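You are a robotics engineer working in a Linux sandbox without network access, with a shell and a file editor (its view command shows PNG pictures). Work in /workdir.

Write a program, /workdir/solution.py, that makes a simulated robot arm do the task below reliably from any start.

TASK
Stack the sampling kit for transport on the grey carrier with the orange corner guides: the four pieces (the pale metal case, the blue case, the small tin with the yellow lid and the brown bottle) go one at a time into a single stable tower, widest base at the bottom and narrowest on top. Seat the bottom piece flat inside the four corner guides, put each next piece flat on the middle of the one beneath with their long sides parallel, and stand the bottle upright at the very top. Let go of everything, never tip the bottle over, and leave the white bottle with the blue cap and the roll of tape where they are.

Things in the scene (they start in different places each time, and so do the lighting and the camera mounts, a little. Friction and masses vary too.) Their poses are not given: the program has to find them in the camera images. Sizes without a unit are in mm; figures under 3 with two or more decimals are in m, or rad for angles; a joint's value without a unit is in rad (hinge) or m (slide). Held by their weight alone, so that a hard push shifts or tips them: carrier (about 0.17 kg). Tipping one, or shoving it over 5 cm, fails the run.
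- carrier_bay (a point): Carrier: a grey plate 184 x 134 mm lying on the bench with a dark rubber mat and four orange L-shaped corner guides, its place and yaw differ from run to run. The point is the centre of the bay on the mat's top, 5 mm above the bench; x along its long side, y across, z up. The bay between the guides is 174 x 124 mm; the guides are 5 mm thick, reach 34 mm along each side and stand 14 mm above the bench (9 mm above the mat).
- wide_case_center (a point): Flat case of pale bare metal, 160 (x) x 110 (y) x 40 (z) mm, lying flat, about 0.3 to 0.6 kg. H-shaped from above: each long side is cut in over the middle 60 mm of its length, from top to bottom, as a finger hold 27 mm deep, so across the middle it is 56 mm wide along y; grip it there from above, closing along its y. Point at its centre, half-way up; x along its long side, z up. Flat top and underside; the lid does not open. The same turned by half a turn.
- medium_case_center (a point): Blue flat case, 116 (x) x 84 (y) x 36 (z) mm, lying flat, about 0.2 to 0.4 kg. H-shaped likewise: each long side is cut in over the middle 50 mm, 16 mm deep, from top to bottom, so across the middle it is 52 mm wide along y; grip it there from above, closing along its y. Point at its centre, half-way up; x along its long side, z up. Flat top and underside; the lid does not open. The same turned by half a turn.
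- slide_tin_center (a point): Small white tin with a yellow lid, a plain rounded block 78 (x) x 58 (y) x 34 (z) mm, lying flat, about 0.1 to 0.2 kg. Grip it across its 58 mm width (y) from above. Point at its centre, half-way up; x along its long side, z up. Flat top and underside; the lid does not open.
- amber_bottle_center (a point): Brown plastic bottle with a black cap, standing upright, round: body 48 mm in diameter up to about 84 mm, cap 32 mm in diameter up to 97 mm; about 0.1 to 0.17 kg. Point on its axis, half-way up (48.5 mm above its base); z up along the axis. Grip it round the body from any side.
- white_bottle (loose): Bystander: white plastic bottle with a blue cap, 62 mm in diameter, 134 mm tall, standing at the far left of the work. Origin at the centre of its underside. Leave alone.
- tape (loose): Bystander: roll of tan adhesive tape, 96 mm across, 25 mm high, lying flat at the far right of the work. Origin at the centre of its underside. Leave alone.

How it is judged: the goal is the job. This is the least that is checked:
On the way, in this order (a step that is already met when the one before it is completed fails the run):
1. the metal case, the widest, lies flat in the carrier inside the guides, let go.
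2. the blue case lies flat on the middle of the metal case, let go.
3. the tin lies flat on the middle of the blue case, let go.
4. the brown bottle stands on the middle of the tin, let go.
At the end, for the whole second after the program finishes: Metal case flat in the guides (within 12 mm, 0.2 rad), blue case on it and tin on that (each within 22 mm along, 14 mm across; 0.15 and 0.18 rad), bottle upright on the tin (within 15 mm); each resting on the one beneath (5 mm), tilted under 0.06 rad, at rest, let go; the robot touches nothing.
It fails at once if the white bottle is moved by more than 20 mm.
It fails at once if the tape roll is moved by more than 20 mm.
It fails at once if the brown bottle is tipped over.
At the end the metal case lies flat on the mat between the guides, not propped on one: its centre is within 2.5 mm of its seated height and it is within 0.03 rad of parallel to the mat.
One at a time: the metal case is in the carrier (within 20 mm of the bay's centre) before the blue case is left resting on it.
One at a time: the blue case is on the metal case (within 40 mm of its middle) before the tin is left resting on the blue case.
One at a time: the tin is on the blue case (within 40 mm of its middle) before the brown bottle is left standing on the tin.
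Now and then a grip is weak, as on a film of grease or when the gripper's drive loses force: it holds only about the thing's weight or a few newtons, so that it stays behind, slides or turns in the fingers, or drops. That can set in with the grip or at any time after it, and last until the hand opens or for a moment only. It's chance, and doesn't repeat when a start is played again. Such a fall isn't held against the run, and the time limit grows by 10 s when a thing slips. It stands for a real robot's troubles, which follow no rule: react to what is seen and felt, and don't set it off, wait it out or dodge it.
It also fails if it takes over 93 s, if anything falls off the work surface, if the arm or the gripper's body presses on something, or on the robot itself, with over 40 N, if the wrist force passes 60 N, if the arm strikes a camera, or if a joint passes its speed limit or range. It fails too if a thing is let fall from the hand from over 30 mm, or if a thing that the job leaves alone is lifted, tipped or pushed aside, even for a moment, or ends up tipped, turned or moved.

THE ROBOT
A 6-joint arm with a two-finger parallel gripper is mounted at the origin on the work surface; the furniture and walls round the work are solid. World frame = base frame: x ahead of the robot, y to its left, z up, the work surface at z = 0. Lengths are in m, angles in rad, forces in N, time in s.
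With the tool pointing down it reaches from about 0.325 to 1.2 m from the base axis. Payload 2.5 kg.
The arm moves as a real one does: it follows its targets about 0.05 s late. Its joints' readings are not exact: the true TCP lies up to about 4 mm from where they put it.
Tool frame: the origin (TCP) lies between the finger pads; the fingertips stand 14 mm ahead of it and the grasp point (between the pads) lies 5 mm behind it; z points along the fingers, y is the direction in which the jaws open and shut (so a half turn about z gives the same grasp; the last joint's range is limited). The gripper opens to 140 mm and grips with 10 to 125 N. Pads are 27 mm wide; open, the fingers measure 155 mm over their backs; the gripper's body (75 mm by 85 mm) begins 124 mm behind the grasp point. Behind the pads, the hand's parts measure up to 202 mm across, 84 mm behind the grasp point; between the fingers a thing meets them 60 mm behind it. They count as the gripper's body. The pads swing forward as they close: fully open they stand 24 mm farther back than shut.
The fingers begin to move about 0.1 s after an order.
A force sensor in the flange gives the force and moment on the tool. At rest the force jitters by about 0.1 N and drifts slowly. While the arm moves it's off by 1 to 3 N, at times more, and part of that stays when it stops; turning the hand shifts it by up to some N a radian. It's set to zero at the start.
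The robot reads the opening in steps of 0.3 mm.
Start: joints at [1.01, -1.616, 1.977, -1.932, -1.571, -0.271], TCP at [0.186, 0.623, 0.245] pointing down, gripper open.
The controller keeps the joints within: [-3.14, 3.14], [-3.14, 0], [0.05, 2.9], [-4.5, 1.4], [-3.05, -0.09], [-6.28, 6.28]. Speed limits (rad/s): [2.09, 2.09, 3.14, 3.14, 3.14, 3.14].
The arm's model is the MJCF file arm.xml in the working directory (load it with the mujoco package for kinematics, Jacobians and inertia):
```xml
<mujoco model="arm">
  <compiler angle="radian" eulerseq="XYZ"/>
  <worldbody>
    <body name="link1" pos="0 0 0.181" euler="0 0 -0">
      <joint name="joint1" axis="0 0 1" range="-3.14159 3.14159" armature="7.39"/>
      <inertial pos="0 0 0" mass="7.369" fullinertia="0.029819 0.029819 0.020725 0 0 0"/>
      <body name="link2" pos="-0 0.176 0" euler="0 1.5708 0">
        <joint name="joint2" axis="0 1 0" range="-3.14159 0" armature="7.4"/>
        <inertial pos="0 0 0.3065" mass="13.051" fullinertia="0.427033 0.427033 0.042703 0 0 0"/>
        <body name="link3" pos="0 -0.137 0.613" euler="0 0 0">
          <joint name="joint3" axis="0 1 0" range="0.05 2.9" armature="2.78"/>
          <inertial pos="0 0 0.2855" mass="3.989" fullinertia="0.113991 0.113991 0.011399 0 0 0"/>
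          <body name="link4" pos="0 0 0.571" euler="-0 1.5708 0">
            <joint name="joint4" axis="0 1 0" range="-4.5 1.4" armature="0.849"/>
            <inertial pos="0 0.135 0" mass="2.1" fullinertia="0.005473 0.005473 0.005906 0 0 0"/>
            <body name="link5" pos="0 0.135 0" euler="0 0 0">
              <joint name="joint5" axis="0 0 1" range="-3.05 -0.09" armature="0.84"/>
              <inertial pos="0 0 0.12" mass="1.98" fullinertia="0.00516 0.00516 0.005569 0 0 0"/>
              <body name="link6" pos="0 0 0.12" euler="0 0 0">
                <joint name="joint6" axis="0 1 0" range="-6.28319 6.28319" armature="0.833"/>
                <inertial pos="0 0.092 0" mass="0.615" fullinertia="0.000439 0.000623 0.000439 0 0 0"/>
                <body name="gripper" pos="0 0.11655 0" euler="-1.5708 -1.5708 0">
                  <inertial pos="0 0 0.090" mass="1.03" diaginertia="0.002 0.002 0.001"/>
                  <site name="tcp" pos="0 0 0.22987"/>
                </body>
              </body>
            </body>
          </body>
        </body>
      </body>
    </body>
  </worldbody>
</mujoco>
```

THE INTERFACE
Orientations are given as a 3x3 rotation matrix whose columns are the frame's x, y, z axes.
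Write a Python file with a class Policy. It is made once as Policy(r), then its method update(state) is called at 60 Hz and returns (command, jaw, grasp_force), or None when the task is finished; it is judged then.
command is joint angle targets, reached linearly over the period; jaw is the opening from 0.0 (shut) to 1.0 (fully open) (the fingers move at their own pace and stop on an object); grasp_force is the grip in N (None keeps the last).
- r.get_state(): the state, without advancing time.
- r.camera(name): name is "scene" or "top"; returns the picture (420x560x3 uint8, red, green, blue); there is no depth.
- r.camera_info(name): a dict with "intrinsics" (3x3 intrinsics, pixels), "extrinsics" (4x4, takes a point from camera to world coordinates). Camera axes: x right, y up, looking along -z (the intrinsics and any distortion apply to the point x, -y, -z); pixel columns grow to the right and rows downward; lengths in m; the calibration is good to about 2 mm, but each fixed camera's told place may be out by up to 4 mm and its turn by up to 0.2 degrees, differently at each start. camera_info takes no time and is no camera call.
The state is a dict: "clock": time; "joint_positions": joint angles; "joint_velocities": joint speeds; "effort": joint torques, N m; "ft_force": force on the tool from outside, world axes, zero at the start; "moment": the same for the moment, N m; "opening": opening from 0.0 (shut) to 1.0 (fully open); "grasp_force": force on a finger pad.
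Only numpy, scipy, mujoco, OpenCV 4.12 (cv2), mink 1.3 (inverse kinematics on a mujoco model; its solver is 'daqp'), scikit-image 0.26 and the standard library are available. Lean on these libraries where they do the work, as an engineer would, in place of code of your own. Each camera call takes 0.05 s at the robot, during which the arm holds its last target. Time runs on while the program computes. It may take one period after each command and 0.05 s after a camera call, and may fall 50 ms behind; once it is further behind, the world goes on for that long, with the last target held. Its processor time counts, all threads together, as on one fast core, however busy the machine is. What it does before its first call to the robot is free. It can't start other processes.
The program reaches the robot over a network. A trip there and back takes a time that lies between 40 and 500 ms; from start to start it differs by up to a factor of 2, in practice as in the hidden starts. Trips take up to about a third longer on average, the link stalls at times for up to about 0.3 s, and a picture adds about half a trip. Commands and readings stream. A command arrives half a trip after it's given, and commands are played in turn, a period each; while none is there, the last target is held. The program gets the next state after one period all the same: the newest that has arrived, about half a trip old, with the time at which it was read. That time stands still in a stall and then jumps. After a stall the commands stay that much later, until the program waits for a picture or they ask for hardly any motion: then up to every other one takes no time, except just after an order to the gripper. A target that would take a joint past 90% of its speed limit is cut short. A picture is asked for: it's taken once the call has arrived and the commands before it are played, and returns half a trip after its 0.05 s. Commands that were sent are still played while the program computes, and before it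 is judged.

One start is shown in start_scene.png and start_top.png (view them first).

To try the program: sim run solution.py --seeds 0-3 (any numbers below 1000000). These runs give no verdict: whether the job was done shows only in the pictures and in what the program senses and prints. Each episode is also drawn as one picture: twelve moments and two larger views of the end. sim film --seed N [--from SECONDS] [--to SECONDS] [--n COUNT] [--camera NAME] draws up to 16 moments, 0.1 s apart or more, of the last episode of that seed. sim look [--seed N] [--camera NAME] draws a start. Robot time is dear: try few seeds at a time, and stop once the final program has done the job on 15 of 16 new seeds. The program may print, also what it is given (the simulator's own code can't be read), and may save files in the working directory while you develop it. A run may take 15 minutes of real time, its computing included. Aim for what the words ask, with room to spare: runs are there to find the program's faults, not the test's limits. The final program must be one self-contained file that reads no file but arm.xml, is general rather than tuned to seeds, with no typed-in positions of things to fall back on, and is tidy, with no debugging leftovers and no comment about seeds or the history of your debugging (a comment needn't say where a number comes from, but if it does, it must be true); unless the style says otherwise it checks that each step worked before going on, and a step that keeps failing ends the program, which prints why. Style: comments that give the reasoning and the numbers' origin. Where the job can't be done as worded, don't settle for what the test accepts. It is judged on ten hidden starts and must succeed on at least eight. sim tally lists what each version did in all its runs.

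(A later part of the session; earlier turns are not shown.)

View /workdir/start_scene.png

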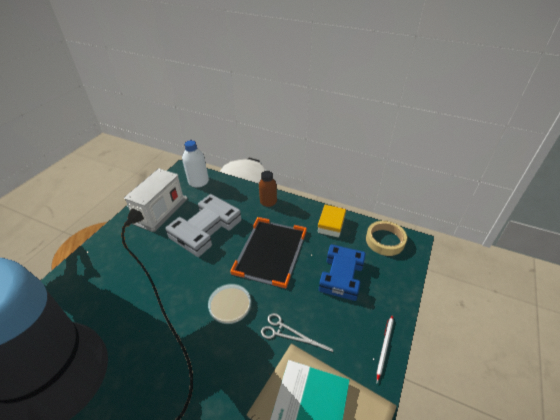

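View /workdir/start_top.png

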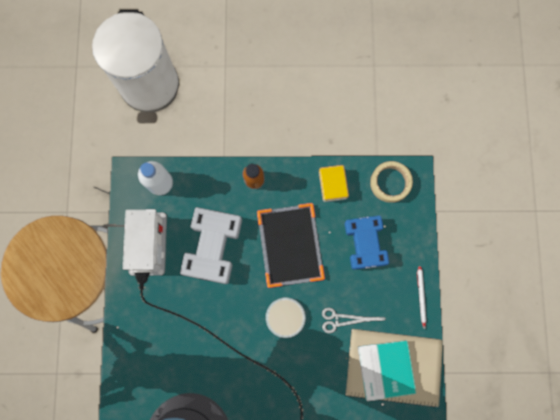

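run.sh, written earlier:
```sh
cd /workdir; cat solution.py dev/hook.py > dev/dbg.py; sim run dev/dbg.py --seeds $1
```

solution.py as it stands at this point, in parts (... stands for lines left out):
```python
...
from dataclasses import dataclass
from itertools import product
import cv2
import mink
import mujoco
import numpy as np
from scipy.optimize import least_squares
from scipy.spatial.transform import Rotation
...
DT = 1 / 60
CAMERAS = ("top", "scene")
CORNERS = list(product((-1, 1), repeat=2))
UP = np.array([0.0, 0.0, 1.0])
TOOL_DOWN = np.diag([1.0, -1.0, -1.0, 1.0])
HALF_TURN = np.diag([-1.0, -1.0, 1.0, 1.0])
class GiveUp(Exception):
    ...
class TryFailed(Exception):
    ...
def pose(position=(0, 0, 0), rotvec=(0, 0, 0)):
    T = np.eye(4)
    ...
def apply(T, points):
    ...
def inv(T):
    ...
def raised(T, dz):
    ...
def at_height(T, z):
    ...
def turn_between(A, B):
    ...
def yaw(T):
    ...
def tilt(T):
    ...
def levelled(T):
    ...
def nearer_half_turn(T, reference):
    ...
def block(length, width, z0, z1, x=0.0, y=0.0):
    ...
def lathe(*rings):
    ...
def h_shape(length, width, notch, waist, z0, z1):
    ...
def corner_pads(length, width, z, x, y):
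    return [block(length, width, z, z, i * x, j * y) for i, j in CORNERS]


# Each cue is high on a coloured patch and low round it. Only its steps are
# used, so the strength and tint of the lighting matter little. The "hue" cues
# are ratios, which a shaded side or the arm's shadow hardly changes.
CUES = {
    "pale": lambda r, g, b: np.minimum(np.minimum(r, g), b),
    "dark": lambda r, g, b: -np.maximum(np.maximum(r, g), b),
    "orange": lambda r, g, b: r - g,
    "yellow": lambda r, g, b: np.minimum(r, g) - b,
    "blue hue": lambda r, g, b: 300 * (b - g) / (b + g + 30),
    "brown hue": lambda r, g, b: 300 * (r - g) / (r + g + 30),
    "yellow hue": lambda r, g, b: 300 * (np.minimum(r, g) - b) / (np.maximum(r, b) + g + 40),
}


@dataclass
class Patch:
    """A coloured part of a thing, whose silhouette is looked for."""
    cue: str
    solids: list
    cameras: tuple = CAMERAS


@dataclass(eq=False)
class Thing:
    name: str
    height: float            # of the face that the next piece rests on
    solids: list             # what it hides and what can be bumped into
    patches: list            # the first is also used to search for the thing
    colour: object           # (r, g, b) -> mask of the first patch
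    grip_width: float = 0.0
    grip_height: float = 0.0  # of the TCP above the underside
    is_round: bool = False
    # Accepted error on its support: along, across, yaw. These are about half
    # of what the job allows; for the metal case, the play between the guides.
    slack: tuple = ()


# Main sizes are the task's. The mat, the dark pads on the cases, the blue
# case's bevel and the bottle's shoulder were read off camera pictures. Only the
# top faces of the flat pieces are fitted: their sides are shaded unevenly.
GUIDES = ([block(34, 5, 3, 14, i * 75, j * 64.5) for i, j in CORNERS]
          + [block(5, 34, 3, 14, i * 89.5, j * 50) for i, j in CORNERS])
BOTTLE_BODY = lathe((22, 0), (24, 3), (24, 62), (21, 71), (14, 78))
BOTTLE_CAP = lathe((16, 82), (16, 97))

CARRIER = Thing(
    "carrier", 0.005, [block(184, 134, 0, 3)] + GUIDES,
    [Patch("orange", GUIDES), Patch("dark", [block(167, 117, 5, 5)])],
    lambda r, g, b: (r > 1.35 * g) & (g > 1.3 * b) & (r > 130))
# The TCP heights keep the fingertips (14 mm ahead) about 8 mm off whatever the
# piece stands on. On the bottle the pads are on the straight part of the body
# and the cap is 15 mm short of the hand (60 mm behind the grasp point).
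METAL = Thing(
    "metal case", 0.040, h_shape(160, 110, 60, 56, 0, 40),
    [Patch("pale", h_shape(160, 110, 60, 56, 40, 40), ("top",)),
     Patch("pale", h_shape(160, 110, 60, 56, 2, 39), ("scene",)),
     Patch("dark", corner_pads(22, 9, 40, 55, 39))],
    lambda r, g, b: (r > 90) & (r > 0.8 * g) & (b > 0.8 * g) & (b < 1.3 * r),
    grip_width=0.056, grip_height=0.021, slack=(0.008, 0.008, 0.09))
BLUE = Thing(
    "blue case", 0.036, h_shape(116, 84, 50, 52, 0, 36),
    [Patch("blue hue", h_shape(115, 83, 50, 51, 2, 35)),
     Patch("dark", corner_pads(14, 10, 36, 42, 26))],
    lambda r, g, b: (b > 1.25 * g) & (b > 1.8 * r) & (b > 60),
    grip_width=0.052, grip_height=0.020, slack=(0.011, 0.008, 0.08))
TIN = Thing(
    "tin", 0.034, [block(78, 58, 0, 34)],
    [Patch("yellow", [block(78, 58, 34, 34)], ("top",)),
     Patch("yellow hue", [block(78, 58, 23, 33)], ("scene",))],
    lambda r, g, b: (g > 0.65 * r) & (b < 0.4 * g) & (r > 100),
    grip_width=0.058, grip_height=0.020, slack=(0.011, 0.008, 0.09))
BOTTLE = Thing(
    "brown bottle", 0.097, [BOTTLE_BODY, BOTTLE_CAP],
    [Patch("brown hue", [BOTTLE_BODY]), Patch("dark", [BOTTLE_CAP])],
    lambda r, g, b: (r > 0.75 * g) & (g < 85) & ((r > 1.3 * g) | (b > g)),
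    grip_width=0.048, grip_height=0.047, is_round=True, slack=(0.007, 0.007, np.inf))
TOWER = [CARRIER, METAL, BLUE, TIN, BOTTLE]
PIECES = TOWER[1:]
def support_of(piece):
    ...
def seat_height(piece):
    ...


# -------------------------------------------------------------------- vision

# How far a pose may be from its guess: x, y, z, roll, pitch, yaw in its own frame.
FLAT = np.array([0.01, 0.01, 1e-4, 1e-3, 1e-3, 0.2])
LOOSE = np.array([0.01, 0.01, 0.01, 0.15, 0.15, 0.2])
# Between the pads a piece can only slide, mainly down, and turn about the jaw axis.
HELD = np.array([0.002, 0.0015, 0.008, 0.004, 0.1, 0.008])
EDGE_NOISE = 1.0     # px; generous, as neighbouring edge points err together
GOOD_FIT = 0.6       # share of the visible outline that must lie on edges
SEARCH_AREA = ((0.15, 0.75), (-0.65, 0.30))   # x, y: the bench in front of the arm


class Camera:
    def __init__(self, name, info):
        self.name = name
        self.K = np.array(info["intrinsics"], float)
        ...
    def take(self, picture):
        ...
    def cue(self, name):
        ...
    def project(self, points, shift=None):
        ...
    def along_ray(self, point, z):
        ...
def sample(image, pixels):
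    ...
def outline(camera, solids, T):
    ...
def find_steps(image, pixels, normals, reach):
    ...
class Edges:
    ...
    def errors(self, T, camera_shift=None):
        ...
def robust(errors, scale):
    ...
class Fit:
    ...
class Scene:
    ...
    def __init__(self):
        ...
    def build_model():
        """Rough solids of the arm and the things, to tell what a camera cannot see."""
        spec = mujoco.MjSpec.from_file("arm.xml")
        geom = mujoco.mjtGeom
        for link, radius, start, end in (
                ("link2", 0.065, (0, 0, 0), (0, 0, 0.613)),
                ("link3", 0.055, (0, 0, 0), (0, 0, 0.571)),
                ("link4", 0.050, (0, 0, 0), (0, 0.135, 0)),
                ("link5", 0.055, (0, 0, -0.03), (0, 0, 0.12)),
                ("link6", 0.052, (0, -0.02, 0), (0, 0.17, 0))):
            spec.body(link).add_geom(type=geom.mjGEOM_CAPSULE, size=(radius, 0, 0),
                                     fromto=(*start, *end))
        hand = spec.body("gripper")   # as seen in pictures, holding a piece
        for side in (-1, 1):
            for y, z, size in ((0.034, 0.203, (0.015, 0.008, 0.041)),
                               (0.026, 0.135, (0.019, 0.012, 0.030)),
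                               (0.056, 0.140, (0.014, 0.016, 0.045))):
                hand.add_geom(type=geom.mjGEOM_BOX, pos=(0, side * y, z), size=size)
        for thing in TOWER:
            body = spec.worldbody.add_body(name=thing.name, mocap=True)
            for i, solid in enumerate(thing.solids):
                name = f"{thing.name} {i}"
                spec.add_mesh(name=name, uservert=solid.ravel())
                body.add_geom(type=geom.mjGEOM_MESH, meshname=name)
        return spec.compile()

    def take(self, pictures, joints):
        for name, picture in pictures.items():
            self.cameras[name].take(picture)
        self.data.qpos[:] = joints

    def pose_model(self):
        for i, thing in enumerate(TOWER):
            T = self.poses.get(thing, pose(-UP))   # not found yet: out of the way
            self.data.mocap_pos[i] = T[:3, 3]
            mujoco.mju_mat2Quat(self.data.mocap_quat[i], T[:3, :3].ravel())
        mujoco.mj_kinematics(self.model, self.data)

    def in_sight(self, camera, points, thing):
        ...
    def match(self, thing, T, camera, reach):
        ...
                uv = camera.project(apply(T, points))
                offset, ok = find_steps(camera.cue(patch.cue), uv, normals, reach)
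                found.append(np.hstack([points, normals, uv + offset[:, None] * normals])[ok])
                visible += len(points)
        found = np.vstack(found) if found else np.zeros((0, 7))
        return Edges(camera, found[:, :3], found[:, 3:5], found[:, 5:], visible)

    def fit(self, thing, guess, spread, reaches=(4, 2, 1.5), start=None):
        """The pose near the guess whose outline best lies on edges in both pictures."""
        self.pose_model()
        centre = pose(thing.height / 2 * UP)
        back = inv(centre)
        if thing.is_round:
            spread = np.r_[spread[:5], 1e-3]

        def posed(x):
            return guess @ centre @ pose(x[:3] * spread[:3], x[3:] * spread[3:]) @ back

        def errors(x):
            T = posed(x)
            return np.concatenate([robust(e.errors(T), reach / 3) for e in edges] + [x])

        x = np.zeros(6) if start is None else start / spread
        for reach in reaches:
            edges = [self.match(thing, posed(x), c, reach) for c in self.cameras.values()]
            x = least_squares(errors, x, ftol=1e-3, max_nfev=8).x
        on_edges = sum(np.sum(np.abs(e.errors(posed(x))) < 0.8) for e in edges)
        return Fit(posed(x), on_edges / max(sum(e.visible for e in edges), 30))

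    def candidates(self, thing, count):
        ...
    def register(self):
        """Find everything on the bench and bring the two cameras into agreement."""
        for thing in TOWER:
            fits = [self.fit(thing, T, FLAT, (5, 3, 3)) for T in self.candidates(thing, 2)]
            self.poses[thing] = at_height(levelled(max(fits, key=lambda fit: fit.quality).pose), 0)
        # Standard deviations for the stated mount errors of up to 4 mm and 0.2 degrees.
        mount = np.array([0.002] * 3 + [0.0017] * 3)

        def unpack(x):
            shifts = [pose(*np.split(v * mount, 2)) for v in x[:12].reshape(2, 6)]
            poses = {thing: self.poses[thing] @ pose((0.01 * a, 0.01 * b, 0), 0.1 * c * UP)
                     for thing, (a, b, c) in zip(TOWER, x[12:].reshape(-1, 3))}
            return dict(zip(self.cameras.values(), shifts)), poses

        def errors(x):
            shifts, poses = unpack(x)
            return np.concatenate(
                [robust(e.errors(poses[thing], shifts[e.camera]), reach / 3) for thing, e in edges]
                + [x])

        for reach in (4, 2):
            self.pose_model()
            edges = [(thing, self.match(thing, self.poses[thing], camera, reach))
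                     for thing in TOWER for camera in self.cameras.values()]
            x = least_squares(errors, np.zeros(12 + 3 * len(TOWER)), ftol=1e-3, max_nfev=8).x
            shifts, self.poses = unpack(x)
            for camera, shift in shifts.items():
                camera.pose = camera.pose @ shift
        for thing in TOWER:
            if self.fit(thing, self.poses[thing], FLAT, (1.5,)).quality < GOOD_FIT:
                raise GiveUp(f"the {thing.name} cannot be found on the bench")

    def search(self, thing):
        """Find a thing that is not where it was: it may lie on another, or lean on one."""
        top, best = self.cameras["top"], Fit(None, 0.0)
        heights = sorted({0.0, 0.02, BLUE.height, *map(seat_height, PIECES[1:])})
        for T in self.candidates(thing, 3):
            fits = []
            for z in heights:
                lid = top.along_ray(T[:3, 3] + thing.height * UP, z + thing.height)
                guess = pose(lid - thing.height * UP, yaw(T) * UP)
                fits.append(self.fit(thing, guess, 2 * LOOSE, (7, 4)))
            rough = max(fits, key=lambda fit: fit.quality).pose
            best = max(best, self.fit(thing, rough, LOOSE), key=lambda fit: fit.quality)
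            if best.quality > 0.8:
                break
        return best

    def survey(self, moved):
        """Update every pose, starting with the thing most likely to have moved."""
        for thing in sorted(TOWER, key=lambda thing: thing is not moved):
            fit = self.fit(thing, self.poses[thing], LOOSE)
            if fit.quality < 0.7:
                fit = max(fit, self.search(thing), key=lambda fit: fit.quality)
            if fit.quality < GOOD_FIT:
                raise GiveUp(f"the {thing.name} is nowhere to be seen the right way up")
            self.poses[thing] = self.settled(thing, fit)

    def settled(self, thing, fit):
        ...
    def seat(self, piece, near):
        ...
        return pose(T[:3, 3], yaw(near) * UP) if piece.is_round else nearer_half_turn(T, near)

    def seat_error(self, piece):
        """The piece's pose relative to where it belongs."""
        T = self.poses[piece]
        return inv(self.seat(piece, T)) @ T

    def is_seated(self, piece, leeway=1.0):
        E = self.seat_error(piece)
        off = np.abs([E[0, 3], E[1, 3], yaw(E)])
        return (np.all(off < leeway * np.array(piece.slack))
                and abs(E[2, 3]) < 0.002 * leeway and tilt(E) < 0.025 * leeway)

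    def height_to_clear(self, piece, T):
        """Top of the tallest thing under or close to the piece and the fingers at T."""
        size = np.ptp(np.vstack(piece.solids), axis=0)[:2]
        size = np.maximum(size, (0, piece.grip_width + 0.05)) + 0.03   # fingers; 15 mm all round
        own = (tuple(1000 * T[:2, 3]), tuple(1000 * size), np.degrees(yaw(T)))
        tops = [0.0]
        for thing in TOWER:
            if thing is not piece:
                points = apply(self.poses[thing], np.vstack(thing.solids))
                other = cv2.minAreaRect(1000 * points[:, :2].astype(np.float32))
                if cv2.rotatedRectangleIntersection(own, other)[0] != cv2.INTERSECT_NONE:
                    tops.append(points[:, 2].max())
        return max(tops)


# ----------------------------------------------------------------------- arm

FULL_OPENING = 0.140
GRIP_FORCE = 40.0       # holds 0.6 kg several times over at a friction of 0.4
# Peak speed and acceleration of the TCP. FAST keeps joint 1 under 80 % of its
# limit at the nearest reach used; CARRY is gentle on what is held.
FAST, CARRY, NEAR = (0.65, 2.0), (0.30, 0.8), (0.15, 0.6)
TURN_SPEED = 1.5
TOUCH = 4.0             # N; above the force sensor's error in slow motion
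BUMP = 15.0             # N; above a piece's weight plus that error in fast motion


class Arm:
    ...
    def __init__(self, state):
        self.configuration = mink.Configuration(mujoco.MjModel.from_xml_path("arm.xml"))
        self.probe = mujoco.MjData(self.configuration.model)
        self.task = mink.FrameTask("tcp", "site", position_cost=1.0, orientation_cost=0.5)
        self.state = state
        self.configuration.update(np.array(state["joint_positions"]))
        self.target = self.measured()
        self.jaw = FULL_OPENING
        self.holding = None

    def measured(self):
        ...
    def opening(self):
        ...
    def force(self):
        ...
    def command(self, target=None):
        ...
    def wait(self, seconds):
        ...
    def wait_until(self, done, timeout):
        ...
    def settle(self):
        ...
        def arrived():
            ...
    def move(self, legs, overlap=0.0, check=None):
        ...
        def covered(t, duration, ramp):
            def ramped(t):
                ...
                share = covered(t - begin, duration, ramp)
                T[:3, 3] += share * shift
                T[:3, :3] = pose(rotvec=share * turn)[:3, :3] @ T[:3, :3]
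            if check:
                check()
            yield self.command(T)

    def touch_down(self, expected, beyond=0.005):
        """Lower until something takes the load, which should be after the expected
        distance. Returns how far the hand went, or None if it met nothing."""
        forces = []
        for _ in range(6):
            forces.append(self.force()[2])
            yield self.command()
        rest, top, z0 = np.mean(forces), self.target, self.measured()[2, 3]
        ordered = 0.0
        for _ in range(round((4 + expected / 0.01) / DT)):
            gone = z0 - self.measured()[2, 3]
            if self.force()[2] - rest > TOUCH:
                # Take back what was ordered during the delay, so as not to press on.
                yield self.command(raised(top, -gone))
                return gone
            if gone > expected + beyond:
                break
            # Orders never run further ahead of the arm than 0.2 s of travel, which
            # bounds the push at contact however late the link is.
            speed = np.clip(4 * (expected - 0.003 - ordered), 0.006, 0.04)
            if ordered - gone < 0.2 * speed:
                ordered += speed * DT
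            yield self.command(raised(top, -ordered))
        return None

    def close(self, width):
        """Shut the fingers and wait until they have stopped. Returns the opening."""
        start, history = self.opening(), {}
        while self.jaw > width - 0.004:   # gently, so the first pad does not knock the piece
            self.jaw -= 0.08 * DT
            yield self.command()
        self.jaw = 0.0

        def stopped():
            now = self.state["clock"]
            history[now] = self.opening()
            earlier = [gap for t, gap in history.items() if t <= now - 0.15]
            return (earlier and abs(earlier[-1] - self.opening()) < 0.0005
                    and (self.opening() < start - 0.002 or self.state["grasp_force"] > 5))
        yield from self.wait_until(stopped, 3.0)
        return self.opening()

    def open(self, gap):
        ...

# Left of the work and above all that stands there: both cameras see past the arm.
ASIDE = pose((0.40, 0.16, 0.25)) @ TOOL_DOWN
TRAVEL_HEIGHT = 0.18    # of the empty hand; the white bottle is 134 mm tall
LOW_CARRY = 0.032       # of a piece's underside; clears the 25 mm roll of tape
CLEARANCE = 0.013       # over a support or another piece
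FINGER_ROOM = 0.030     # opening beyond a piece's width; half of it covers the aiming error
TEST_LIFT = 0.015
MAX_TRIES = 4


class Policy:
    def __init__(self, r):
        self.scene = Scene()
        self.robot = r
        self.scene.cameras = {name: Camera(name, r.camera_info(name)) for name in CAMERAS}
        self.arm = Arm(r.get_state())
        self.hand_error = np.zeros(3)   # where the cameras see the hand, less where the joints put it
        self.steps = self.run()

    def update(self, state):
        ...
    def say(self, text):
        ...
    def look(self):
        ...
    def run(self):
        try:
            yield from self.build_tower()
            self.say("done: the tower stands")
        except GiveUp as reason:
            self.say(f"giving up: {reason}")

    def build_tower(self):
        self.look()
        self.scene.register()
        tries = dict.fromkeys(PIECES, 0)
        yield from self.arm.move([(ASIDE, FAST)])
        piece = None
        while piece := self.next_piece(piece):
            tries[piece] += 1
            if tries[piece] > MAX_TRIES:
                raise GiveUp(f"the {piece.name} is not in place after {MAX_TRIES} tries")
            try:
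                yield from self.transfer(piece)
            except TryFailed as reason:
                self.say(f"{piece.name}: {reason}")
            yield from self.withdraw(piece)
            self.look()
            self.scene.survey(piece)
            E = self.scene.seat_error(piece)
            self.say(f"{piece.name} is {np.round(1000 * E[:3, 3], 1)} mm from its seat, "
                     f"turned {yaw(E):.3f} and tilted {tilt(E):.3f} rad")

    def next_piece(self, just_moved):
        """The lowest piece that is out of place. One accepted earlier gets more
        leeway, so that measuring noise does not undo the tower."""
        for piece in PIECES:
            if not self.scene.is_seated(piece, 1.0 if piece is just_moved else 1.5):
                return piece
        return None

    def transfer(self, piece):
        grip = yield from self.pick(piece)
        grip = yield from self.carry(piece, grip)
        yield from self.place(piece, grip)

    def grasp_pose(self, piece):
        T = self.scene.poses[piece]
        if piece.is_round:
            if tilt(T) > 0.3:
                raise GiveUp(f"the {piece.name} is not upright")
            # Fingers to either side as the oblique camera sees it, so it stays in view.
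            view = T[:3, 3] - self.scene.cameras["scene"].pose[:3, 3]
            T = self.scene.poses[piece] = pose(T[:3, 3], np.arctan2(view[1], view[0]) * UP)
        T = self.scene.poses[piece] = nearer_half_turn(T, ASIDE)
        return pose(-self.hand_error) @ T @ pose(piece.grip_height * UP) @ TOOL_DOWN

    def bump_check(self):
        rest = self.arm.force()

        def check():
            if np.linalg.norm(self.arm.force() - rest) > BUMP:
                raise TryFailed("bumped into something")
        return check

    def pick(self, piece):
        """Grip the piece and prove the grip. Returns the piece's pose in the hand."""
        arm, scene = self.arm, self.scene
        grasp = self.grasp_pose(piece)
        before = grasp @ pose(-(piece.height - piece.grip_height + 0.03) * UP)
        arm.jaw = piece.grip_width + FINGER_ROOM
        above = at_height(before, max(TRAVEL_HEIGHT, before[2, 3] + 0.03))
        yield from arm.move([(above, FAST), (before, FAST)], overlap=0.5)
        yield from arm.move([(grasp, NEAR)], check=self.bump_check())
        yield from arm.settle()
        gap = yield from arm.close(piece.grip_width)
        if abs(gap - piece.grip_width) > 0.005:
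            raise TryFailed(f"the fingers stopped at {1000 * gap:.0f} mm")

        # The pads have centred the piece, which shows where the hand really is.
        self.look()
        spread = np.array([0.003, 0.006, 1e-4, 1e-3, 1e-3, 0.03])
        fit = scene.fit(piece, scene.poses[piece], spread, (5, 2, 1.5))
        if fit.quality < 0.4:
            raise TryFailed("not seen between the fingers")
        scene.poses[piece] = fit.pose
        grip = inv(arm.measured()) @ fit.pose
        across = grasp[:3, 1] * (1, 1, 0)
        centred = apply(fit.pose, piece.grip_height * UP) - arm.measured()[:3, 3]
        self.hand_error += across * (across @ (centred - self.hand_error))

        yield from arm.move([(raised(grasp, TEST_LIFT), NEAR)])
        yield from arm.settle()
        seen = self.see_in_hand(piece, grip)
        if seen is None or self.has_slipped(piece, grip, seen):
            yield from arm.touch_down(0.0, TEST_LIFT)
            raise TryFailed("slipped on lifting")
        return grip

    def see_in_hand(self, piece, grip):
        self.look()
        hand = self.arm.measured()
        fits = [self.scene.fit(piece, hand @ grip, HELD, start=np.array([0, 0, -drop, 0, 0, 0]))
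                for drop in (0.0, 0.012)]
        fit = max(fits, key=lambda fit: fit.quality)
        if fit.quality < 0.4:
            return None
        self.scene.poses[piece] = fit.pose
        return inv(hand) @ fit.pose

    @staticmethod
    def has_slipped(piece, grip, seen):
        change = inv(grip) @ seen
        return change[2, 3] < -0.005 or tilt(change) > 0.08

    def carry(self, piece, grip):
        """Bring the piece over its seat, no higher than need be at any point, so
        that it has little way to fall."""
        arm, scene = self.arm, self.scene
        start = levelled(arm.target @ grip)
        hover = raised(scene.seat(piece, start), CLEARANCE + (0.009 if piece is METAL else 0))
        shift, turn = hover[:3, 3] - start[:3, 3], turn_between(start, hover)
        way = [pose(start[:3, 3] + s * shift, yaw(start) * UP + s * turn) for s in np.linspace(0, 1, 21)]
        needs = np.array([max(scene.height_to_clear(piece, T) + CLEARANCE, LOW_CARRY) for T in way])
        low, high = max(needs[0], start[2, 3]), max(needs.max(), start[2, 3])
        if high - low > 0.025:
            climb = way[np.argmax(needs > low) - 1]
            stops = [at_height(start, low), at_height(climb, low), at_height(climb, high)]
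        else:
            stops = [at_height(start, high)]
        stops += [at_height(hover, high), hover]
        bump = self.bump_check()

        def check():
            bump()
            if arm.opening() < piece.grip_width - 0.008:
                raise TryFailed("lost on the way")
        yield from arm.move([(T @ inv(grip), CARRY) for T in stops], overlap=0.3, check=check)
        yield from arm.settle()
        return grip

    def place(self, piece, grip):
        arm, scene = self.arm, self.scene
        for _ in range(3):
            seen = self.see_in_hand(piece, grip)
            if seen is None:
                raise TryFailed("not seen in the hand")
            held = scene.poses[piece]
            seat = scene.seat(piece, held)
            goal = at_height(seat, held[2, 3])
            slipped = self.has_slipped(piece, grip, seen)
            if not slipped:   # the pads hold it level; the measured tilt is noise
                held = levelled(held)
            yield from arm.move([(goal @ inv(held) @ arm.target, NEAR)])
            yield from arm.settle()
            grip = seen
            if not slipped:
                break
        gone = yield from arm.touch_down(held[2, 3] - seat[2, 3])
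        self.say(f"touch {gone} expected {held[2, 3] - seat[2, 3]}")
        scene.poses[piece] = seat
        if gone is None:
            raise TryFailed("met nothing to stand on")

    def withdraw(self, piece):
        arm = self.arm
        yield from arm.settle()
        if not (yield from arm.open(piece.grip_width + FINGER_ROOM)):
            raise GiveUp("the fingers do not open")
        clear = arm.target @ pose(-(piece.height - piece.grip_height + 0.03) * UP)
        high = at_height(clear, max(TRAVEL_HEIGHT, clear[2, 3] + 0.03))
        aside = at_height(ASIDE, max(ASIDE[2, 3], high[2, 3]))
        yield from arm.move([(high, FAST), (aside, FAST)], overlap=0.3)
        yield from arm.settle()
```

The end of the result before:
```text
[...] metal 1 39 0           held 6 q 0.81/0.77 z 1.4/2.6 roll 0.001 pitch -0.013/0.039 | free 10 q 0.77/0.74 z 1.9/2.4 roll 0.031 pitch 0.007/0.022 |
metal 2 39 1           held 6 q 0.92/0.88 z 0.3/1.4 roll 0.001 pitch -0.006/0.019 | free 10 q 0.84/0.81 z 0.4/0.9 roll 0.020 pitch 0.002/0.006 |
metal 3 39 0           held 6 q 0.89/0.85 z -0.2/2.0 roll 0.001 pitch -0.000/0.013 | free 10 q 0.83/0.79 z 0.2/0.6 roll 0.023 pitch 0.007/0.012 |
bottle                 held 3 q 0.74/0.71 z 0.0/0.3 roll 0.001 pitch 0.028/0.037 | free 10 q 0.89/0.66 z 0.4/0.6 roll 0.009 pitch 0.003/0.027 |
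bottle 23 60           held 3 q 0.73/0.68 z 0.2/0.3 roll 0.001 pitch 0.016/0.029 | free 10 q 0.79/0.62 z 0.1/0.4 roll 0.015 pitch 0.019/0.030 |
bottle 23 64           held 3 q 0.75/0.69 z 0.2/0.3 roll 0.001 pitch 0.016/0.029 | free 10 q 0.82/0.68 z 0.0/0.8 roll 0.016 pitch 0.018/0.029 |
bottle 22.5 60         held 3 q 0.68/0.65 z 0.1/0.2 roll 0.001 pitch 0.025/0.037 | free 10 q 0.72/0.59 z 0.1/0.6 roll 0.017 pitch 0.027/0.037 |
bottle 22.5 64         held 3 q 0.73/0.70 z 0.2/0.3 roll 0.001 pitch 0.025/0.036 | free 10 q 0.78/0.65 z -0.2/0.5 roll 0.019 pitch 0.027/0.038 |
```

```bash
cd /workdir; python - <<'E'
s=open('solution.py').read()
def rep(a,b):
    global s
    assert s.count(a)==1,a
    s=s.replace(a,b)
def between(a,b,new):
    global s
    i=s.index(a); j=s.index(b,i) if b else len(s)
    s=s[:i]+new+s[j:]
rep('h_shape(160, 110, 60, 56, 2, 39)','h_shape(159, 109, 60, 55, 2, 39)')
rep('(24, 62), (21, 71), (14, 78)','(24, 64), (21, 72), (14, 78)')
rep('lathe((16, 82), (16, 97))','lathe((15.5, 84), (15.5, 97))')
between("    # Accepted error on its support","\n\n# Main sizes",'''    tolerance: tuple = ()    # on its support: along, across, yaw
''')
rep('slack=(0.008, 0.008, 0.09)','tolerance=(0.009, 0.009, 0.07)')
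rep('slack=(0.011, 0.008, 0.08)','tolerance=(0.022, 0.014, 0.15)')
rep('slack=(0.011, 0.008, 0.09)','tolerance=(0.022, 0.014, 0.18)')
rep('slack=(0.007, 0.007, np.inf)','tolerance=(0.0105, 0.0105, np.inf)')
rep('''# and the cap is 15 mm short of the hand (60 mm behind the grasp point).
''','''# and the cap is 15 mm short of the hand (60 mm behind the grasp point).
# The tolerances are the task's (the bottle's 15 mm split between two axes),
# except that half of the metal case's must fit in the 7 mm of play in the bay.
''')
rep('GOOD_FIT = 0.6       # share of the visible outline that must lie on edges','''# Share of the visible outline that lies on edges: enough to accept a pose, and
# enough to stop looking for a better one.
FAIR_FIT, GOOD_FIT = 0.5, 0.75''')
rep("FLAT, (1.5,)).quality < GOOD_FIT","FLAT, (1.5,)).quality < FAIR_FIT")
rep("if best.quality > 0.8:","if best.quality > GOOD_FIT:")
rep("if fit.quality < 0.7:","if fit.quality < GOOD_FIT:")
rep('''            if fit.quality < GOOD_FIT:
                raise GiveUp(f"the {thing.name} is nowhere''','''            if fit.quality < FAIR_FIT:
                raise GiveUp(f"the {thing.name} is nowhere''')
rep("reaches=(4, 2, 1.5), start=None):","reaches=(4, 2, 1.5)):")
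rep("x = np.zeros(6) if start is None else start / spread","x = np.zeros(6)")
between("    def is_seated(","    def height_to_clear",'''    def is_seated(self, piece, share):
        """Whether the piece lies flat on its support, within that share of the tolerance."""
        E = self.seat_error(piece)
        off = np.abs([E[0, 3], E[1, 3], yaw(E)])
        return (np.all(off < share * np.array(piece.tolerance))
                and abs(E[2, 3]) < 0.0025 and tilt(E) < 0.03)

    def finger_clearance(self, piece, hand, gap):
        """Least distance from the opened fingers to the other things."""
        own, least = self.model.body(piece.name).id, 0.05
        others = [g for thing in TOWER for g in self.geoms_of(thing.name)
                  if self.model.geom_bodyid[g] != own]
        for side in (hand, hand @ HALF_TURN):
            self.pose_model(finger=side @ pose((0, gap / 2, 0)))
            for a, b in product(self.geoms_of("finger"), others):
                least = min(least, mujoco.mj_geomDistance(self.model, self.data, a, b, least, None))
        return least

    def geoms_of(self, name):
        return np.flatnonzero(self.model.geom_bodyid == self.model.body(name).id)

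    def covered_by(self, piece):
        """The piece that lies on this one, if any."""
        T = self.poses[piece]
        size = np.ptp(np.vstack(piece.solids), axis=0)
        for other in PIECES:
            place = (inv(T) @ self.poses[other])[:3, 3]
            if np.all(np.abs(place[:2]) < size[:2] / 2) and place[2] > piece.height / 2:
                return other
        return None

''')
rep('''        return spec.compile()''','''        finger = spec.worldbody.add_body(name="finger", mocap=True)   # a probe: pad and knuckle
        finger.add_geom(type=geom.mjGEOM_BOX, pos=(0, 0.005, -0.02), size=(0.0135, 0.005, 0.032))
        finger.add_geom(type=geom.mjGEOM_BOX, pos=(0, 0.02, -0.075), size=(0.015, 0.025, 0.035))
        return spec.compile()''')
between("    def pose_model(self):","            self.data.mocap_pos",'''    def pose_model(self, finger=NOWHERE):
        for i, T in enumerate([self.poses.get(thing, NOWHERE) for thing in TOWER] + [finger]):
''')
rep("SEARCH_AREA = (","NOWHERE = pose(-UP)   # below the bench, where it hides nothing\nSEARCH_AREA = (")
rep('''    def search(self, thing):''','''    def find_in_hand(self, piece, expected):
        """Fit a held piece, allowing for its having slid and turned between the pads."""
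        best = self.fit(piece, expected, HELD)
        if best.quality < GOOD_FIT:
            pinch = pose(piece.grip_height * UP)
            guesses = [raised(expected @ pinch @ pose(rotvec=(0, pitch, 0)) @ inv(pinch), -drop)
                       for drop, pitch in product((0, 0.012, 0.024, 0.038), (0, -0.3, 0.3))]
            rough = max((self.fit(piece, T, HELD * (3, 1, 1, 1, 2, 1), (5, 2)) for T in guesses[1:]),
                        key=lambda fit: fit.quality)
            other = self.fit(piece, rough.pose, HELD)
            if other.quality > best.quality + 0.05:
                best = other
        return best

    def search(self, thing):''')
rep('''FAST, CARRY, NEAR = (0.65, 2.0), (0.30, 0.8), (0.15, 0.6)''','''FAST, CARRY, NEAR = (0.65, 2.0), (0.25, 0.8), (0.15, 0.6)''')
rep("        self.holding = None\n","")
between("    def touch_down(","    def close(",'''    def touch_down(self, expected, limit, direction=-UP):
        """Advance until something resists, which should be after the expected distance,
        but no further than the limit. Returns whether something did."""
        forces = []
        for _ in range(6):
            forces.append(self.force())
            yield self.command()
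        rest, start, origin = np.mean(forces, axis=0), self.target, self.measured()[:3, 3]
        ordered = 0.0
        for _ in range(round((3 + limit / 0.004) / DT)):
            gone = (self.measured()[:3, 3] - origin) @ direction
            if (rest - self.force()) @ direction > TOUCH:
                # Take back what was ordered during the delay, so as not to press on.
                yield self.command(pose(gone * direction) @ start)
                return True
            if gone > limit - 0.0005:
                break
            # A contact is about 12 N/mm stiff (measured). Orders run at most 0.15 s of
            # travel ahead of the readings, which bounds the push however late the link is.
            speed = np.clip(5 * (expected - 0.002 - ordered), 0.007, 0.02)
            if ordered - gone < 0.15 * speed:
                ordered = min(ordered + speed * DT, limit)
            yield self.command(pose(ordered * direction) @ start)
        return False

''')
between("TEST_LIFT = 0.015","\n\nclass Policy",'''TEST_LIFT = 0.015
MAX_TRIES = 4
''')
between("    def build_tower(self):",None,'''    def build_tower(self):
        self.look()
        self.scene.register()
        yield from self.arm.move([(ASIDE, FAST)])
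        tries, piece = dict.fromkeys(PIECES, 0), None
        while piece := self.next_piece(piece):
            tries[piece] += 1
            if tries[piece] > MAX_TRIES:
                raise GiveUp(f"the {piece.name} is not in place after {MAX_TRIES} tries")
            try:
                yield from self.transfer(piece)
            except TryFailed as reason:
                self.say(f"{piece.name}: {reason}")
            yield from self.withdraw(piece)
            self.look()
            self.scene.survey(piece)
            E = self.scene.seat_error(piece)
            self.say(f"{piece.name} is {np.round(1000 * E[:3, 3], 1)} mm from its seat, "
                     f"turned {yaw(E):.3f} and tilted {tilt(E):.3f} rad")

    def next_piece(self, just_moved):
        """The lowest piece that is out of place. The one just put down must be well
        inside its tolerance; the others get more, so that noise does not undo the tower."""
        for piece in PIECES:
            if not self.scene.is_seated(piece, 0.5 if piece is just_moved else 0.9):
                if cover := self.scene.covered_by(piece):
                    raise GiveUp(f"the {piece.name} is out of place under the {cover.name}")
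                return piece
        return None

    def transfer(self, piece):
        """One try. It ends with the piece resting on something, or out of the hand."""
        arm = self.arm
        yield from self.pick(piece)
        for _ in range(MAX_TRIES):
            try:
                yield from self.carry(piece)
                if (yield from self.check_grip(piece)):
                    yield from self.place(piece)
                    return
            except TryFailed as reason:
                # Go back to where the hand was when it happened: since then, over
                # the link's delay, it may have been dragging or pressing something.
                self.say(f"{piece.name}: {reason}")
                yield from arm.move([(arm.measured(), NEAR)])
                yield from arm.settle()
                yield from self.check_grip(piece)
        yield from self.set_down(piece)
        raise TryFailed("it keeps shifting in the hand")
''')
s=s[:s.index("    def transfer(self, piece):")]+'''    def transfer(self, piece):
        """One try. It ends with the piece resting on something, or out of the hand."""
        yield from self.pick(piece)
        try:
            yield from self.prove_grip(piece)
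            yield from self.bring_over_seat(piece)
        except TryFailed:
            yield from self.set_down(piece)
            raise
        yield from self.place(piece)

    def choose_grasp(self, piece):
        """The hand's pose and opening: the usual ones, unless the piece has come to lie
        so near another thing that the fingers need less room or, on the bottle, another side."""
        T = self.scene.poses[piece]
        if tilt(T) > (0.2 if piece.is_round else 0.9):
            raise GiveUp(f"the {piece.name} is tipped by {tilt(T):.2f} rad")
        options = [T]
        if piece.is_round:
            # Best with a finger to either side as the oblique camera sees it.
            view = T[:3, 3] - self.scene.cameras["scene"].pose[:3, 3]
            options = [pose(T[:3, 3], (np.arctan2(view[1], view[0]) + turn) * UP)
                       for turn in (0, -0.4, 0.4, -0.8, 0.8, -1.2)]
        for room, T in product((FINGER_ROOM, 0.02, 0.012), options):
            T = nearer_half_turn(T, ASIDE)
            hand, gap = T @ pose(piece.grip_height * UP) @ TOOL_DOWN, piece.grip_width + room
            if self.scene.finger_clearance(piece, hand, gap) > 0.002:
                self.scene.poses[piece] = T
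                return pose(-self.hand_error) @ hand, gap
        raise GiveUp(f"there is no room for the fingers round the {piece.name}")

    def pick(self, piece):
        """Close the fingers on the piece and measure how it sits between them."""
        arm, scene = self.arm, self.scene
        grasp, self.gap = self.choose_grasp(piece)
        lying = scene.poses[piece]
        arm.jaw = self.gap
        stand_off = piece.height - piece.grip_height + 0.03
        before = grasp @ pose(-stand_off * UP)
        above = at_height(before, max(TRAVEL_HEIGHT, before[2, 3] + 0.03))
        yield from arm.move([(above, FAST), (before, FAST)], overlap=0.5)
        if tilt(lying) < 0.01 and self.gap >= piece.grip_width + FINGER_ROOM:
            yield from arm.move([(grasp, NEAR)], check=self.watch())
        else:   # it fell awkwardly: feel the way in
            yield from arm.move([(grasp @ pose(-(stand_off - 0.01) * UP), NEAR)])
            yield from arm.settle()
            if (yield from arm.touch_down(stand_off, stand_off - 0.01, grasp[:3, 2])):
                raise TryFailed("the fingers met something on the way in")
        yield from arm.settle()
        gap = yield from arm.close(piece.grip_width)
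        if abs(gap - piece.grip_width) > 0.005:
            raise TryFailed(f"the fingers stopped at {1000 * gap:.0f} mm")

        self.look()
        fit = scene.fit(piece, lying, GRIPPED if tilt(lying) < 0.01 else LOOSE / 3, (5, 2, 1.5))
        if fit.quality < FAIR_FIT:
            raise TryFailed("not seen between the fingers")
        scene.poses[piece] = fit.pose
        self.grip = self.first_grip = inv(arm.measured()) @ fit.pose
        # The pads have centred the piece, which shows where the hand really is.
        across = grasp[:3, 1] * (1, 1, 0)
        centred = apply(fit.pose, piece.grip_height * UP) - arm.measured()[:3, 3]
        self.hand_error += across * (across @ (centred - self.hand_error))

    def watch(self, holding=False):
        """A check, for every period of a move, on the wrist force and on the fingers."""
        arm = self.arm
        rest, gap = arm.force(), arm.opening()

        def check():
            if np.linalg.norm(arm.force() - rest) > BUMP:
                raise TryFailed("bumped into something")
            if holding and arm.opening() < gap - 0.003:
                raise TryFailed("slipping out of the fingers")
        return check

    def has_shifted(self, piece):
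        """Look at the held piece and, if it has slid or turned, take note of how it sits now."""
        if self.arm.opening() < EMPTY:
            raise TryFailed("it fell out of the hand")
        self.look()
        hand = self.arm.measured()
        fit = self.scene.find_in_hand(piece, hand @ self.grip)
        if fit.quality < FAIR_FIT:
            raise TryFailed("not seen in the hand")
        centre = pose(piece.height / 2 * UP)
        change = inv(hand @ self.grip @ centre) @ fit.pose @ centre
        # From one camera the tilt of the small pieces is only good to about 0.07 rad.
        shifted = (np.linalg.norm(change[[0, 2], 3]) > 0.005
                   or tilt(change) > (0.06 if piece in (METAL, BLUE) else 0.12))
        if not shifted:   # keep the known tilt, take the measured place
            change = levelled(change)
        self.grip = self.grip @ centre @ change @ inv(centre)
        self.scene.poses[piece] = hand @ self.grip
        return shifted

    def prove_grip(self, piece):
        """Lift a little and look: a weak grip is best found before the piece can fall far."""
        yield from self.arm.move([(raised(self.arm.target, TEST_LIFT), NEAR)])
        yield from self.arm.settle()
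        if self.has_shifted(piece):
            raise TryFailed("it slipped on lifting")

    def route(self, piece):
        """Poses for the piece from where it is to just over its seat, no higher than
        need be at any point, so that it has little way to fall."""
        scene = self.scene
        start = levelled(scene.poses[piece])
        hover = scene.seat(piece, start)
        hover = at_height(hover, scene.height_to_clear(piece, hover, support_only=True) + CLEARANCE)
        shift, turn = hover[:3, 3] - start[:3, 3], turn_between(start, hover)
        way = [pose(start[:3, 3] + s * shift, yaw(start) * UP + s * turn)
               for s in np.linspace(0, 1, 21)]
        needs = np.array([scene.height_to_clear(piece, T) + CLEARANCE for T in way])
        needs = np.maximum(needs, max(start[2, 3], LOW_CARRY))
        low, high = needs[0], needs.max()
        if high - low > 0.025:
            climb = way[np.argmax(needs > low) - 1]
            stops = [at_height(start, low), at_height(climb, low), at_height(climb, high)]
        else:
            stops = [at_height(start, high)]
        return stops + [at_height(hover, high), hover]

    def bring_over_seat(self, piece):
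        arm = self.arm
        for _ in range(MAX_TRIES):
            trouble = None
            try:
                yield from arm.move([(T @ inv(self.grip), CARRY) for T in self.route(piece)],
                                    overlap=0.3, check=self.watch(holding=True))
            except TryFailed as reason:
                # Back to where the hand was when it happened: over the link's delay
                # it has gone on, perhaps dragging the piece or pressing it on something.
                trouble = reason
                self.say(f"{piece.name}: {reason}")
                yield from arm.move([(arm.measured(), NEAR)])
            yield from arm.settle()
            shifted = self.has_shifted(piece)
            if not shifted and not trouble:
                return
            T = self.scene.poses[piece]
            self.say(f"{piece.name}: hangs at {1000 * T[2, 3]:.0f} mm, tilted {tilt(T):.2f} rad")
            if self.scene.height_to_clear(piece, T) == 0:
                raise TryFailed("putting it down on the bench for a fresh grip")
            E = self.scene.seat_error(piece)
            if np.linalg.norm(E[:2, 3]) < 0.008 and tilt(E) < 0.12:
                return
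        raise TryFailed("it keeps shifting in the hand")

    def depth_to(self, piece, z):
        """How far the hand has to go down for the piece to touch height z, and how far
        it may: a loose piece can slide back up to where it was first gripped, no further."""
        hand = self.arm.target
        lowest = [apply(hand @ grip, np.vstack(piece.solids))[:, 2].min()
                  for grip in (self.grip, self.first_grip)]
        return lowest[0] - z, max(lowest) - z + 0.004

    def place(self, piece):
        arm, scene = self.arm, self.scene
        held = scene.poses[piece]
        seat = scene.seat(piece, held)
        yield from arm.move([(at_height(seat, held[2, 3]) @ inv(held) @ arm.target, NEAR)])
        yield from arm.settle()
        touched = yield from arm.touch_down(*self.depth_to(piece, seat[2, 3]))
        scene.poses[piece] = seat
        if not touched:
            raise TryFailed("no touch-down was felt")

    def set_down(self, piece):
        """Lower whatever is still between the fingers onto what lies beneath."""
        yield from self.arm.settle()
        if self.arm.opening() > EMPTY:
            T = self.arm.target @ self.grip
            expected, _ = self.depth_to(piece, self.scene.height_to_clear(piece, T))
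            yield from self.arm.touch_down(expected, self.depth_to(piece, 0.0)[1])
            self.scene.poses[piece] = self.arm.target @ self.grip

    def withdraw(self, piece):
        arm = self.arm
        yield from arm.settle()
        # Shut, empty fingers stay shut: opening could sweep the fallen piece.
        if arm.opening() > EMPTY and not (yield from arm.open(self.gap)):
            raise GiveUp("the fingers do not open")
        clear = arm.target @ pose(-(piece.height - piece.grip_height + 0.03) * UP)
        high = at_height(clear, max(TRAVEL_HEIGHT, clear[2, 3] + 0.03))
        aside = at_height(ASIDE, max(ASIDE[2, 3], high[2, 3]))
        yield from arm.move([(clear, CARRY), (high, FAST), (aside, FAST)], overlap=0.4)
        yield from arm.settle()
'''
rep('''        hover = at_height(hover, scene.height_to_clear(piece, hover, support_only=True) + CLEARANCE)
''','''        hover = at_height(hover, max(hover[2, 3], GUIDE_HEIGHT) + CLEARANCE)
''')
rep("TEST_LIFT = 0.015\n","GUIDE_HEIGHT = 0.014\nEMPTY = 0.010           # a smaller opening than this holds nothing\nTEST_LIFT = 0.015\n")
rep("# Between the pads a piece can only","# The closing pads push a piece sideways and square it up.\nGRIPPED = np.array([0.003, 0.006, 1e-4, 1e-3, 1e-3, 0.03])\n# Between the pads a piece can only")
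rep("        self.steps = self.run()","        self.gap = FULL_OPENING         # opening that frees the piece in hand\n        self.grip = self.first_grip = None   # its pose in the hand, now and when gripped\n        self.steps = self.run()")
open('solution.py','w').write(s)
E
sh dev/run.sh 0-3
```

```text
seed 0: ran (50.25 s, 1.35 s of it while the program computed)
  peaks (forces smoothed over 0.04 s; joint_speed as a share of its limit): {'wrist_N': 15.23, 'joint_speed': 0.74}
  printed:
     12.6 s: metal case is [-0.9  0.4  0. ] mm from its seat, turned -0.003 and tilted 0.000 rad
     24.5 s: blue case is [-2.5 -1.1  0. ] mm from its seat, turned 0.001 and tilted 0.000 rad
     35.9 s: tin is [1.1 0.7 0. ] mm from its seat, turned 0.003 and tilted 0.000 rad
     48.1 s: brown bottle is [-0.9  0.2  0. ] mm from its seat, turned 0.000 and tilted 0.000 rad
     48.1 s: done: the tower stands
    LOG 286994
seed 1: ran (47.31 s, 2.08 s of it while the program computed)
  peaks (forces smoothed over 0.04 s; joint_speed as a share of its limit): {'wrist_N': 17.22, 'joint_speed': 0.74}
  printed:
     12.4 s: metal case is [0.2 0.1 0. ] mm from its seat, turned -0.003 and tilted 0.000 rad
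     23.0 s: blue case is [-1.1 -0.6  0. ] mm from its seat, turned -0.002 and tilted 0.000 rad
     33.7 s: tin is [-0.6 -0.2  0. ] mm from its seat, turned -0.002 and tilted 0.000 rad
     45.2 s: brown bottle is [-0.1 -0.7  0. ] mm from its seat, turned -0.000 and tilted 0.000 rad
     45.2 s: done: the tower stands
    LOG 289244
seed 2: ran (48.76 s, 0.79 s of it while the program computed)
  peaks (forces smoothed over 0.04 s; joint_speed as a share of its limit): {'wrist_N': 21.55, 'joint_speed': 0.76}
  printed:
     11.9 s: metal case is [0.  0.8 0. ] mm from its seat, turned -0.002 and tilted 0.000 rad
     23.5 s: blue case is [-1.2  0.1  0. ] mm from its seat, turned -0.006 and tilted 0.000 rad
     35.3 s: tin is [0.  0.4 0. ] mm from its seat, turned -0.008 and tilted 0.000 rad
     46.9 s: brown bottle is [-0.5 -0.1  0. ] mm from its seat, turned 0.000 and tilted 0.000 rad
     46.9 s: done: the tower stands
    LOG 273762
seed 3: ran (54.7 s, 0.91 s of it while the program computed)
  peaks (forces smoothed over 0.04 s; joint_speed as a share of its limit): {'wrist_N': 13.01, 'joint_speed': 0.74}
  printed:
      7.4 s: metal case: it slipped on lifting
     10.1 s: metal case is [   2.9 -192.4   -5. ] mm from its seat, turned -0.229 and tilted 0.000 rad
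     21.0 s: metal case is [-0.1 -0.6  0. ] mm from its seat, turned 0.001 and tilted 0.000 rad
     31.3 s: blue case is [-1.4 -1.3  0. ] mm from its seat, turned 0.003 and tilted 0.000 rad
     41.9 s: tin is [-0.1 -0.4  0. ] mm from its seat, turned 0.002 and tilted 0.000 rad
     52.8 s: brown bottle is [0.6 0.5 0. ] mm from its seat, turned -0.000 and tilted 0.000 rad
     52.8 s: done: the tower stands
    LOG 289245
seed 0 drawn, picture: /workdir/pics/film_13_0.png
seed 1 drawn, picture: /workdir/pics/film_13_1.png
seed 2 drawn, picture: /workdir/pics/film_13_2.png
seed 3 drawn, picture: /workdir/pics/film_13_3.png
4 run
```

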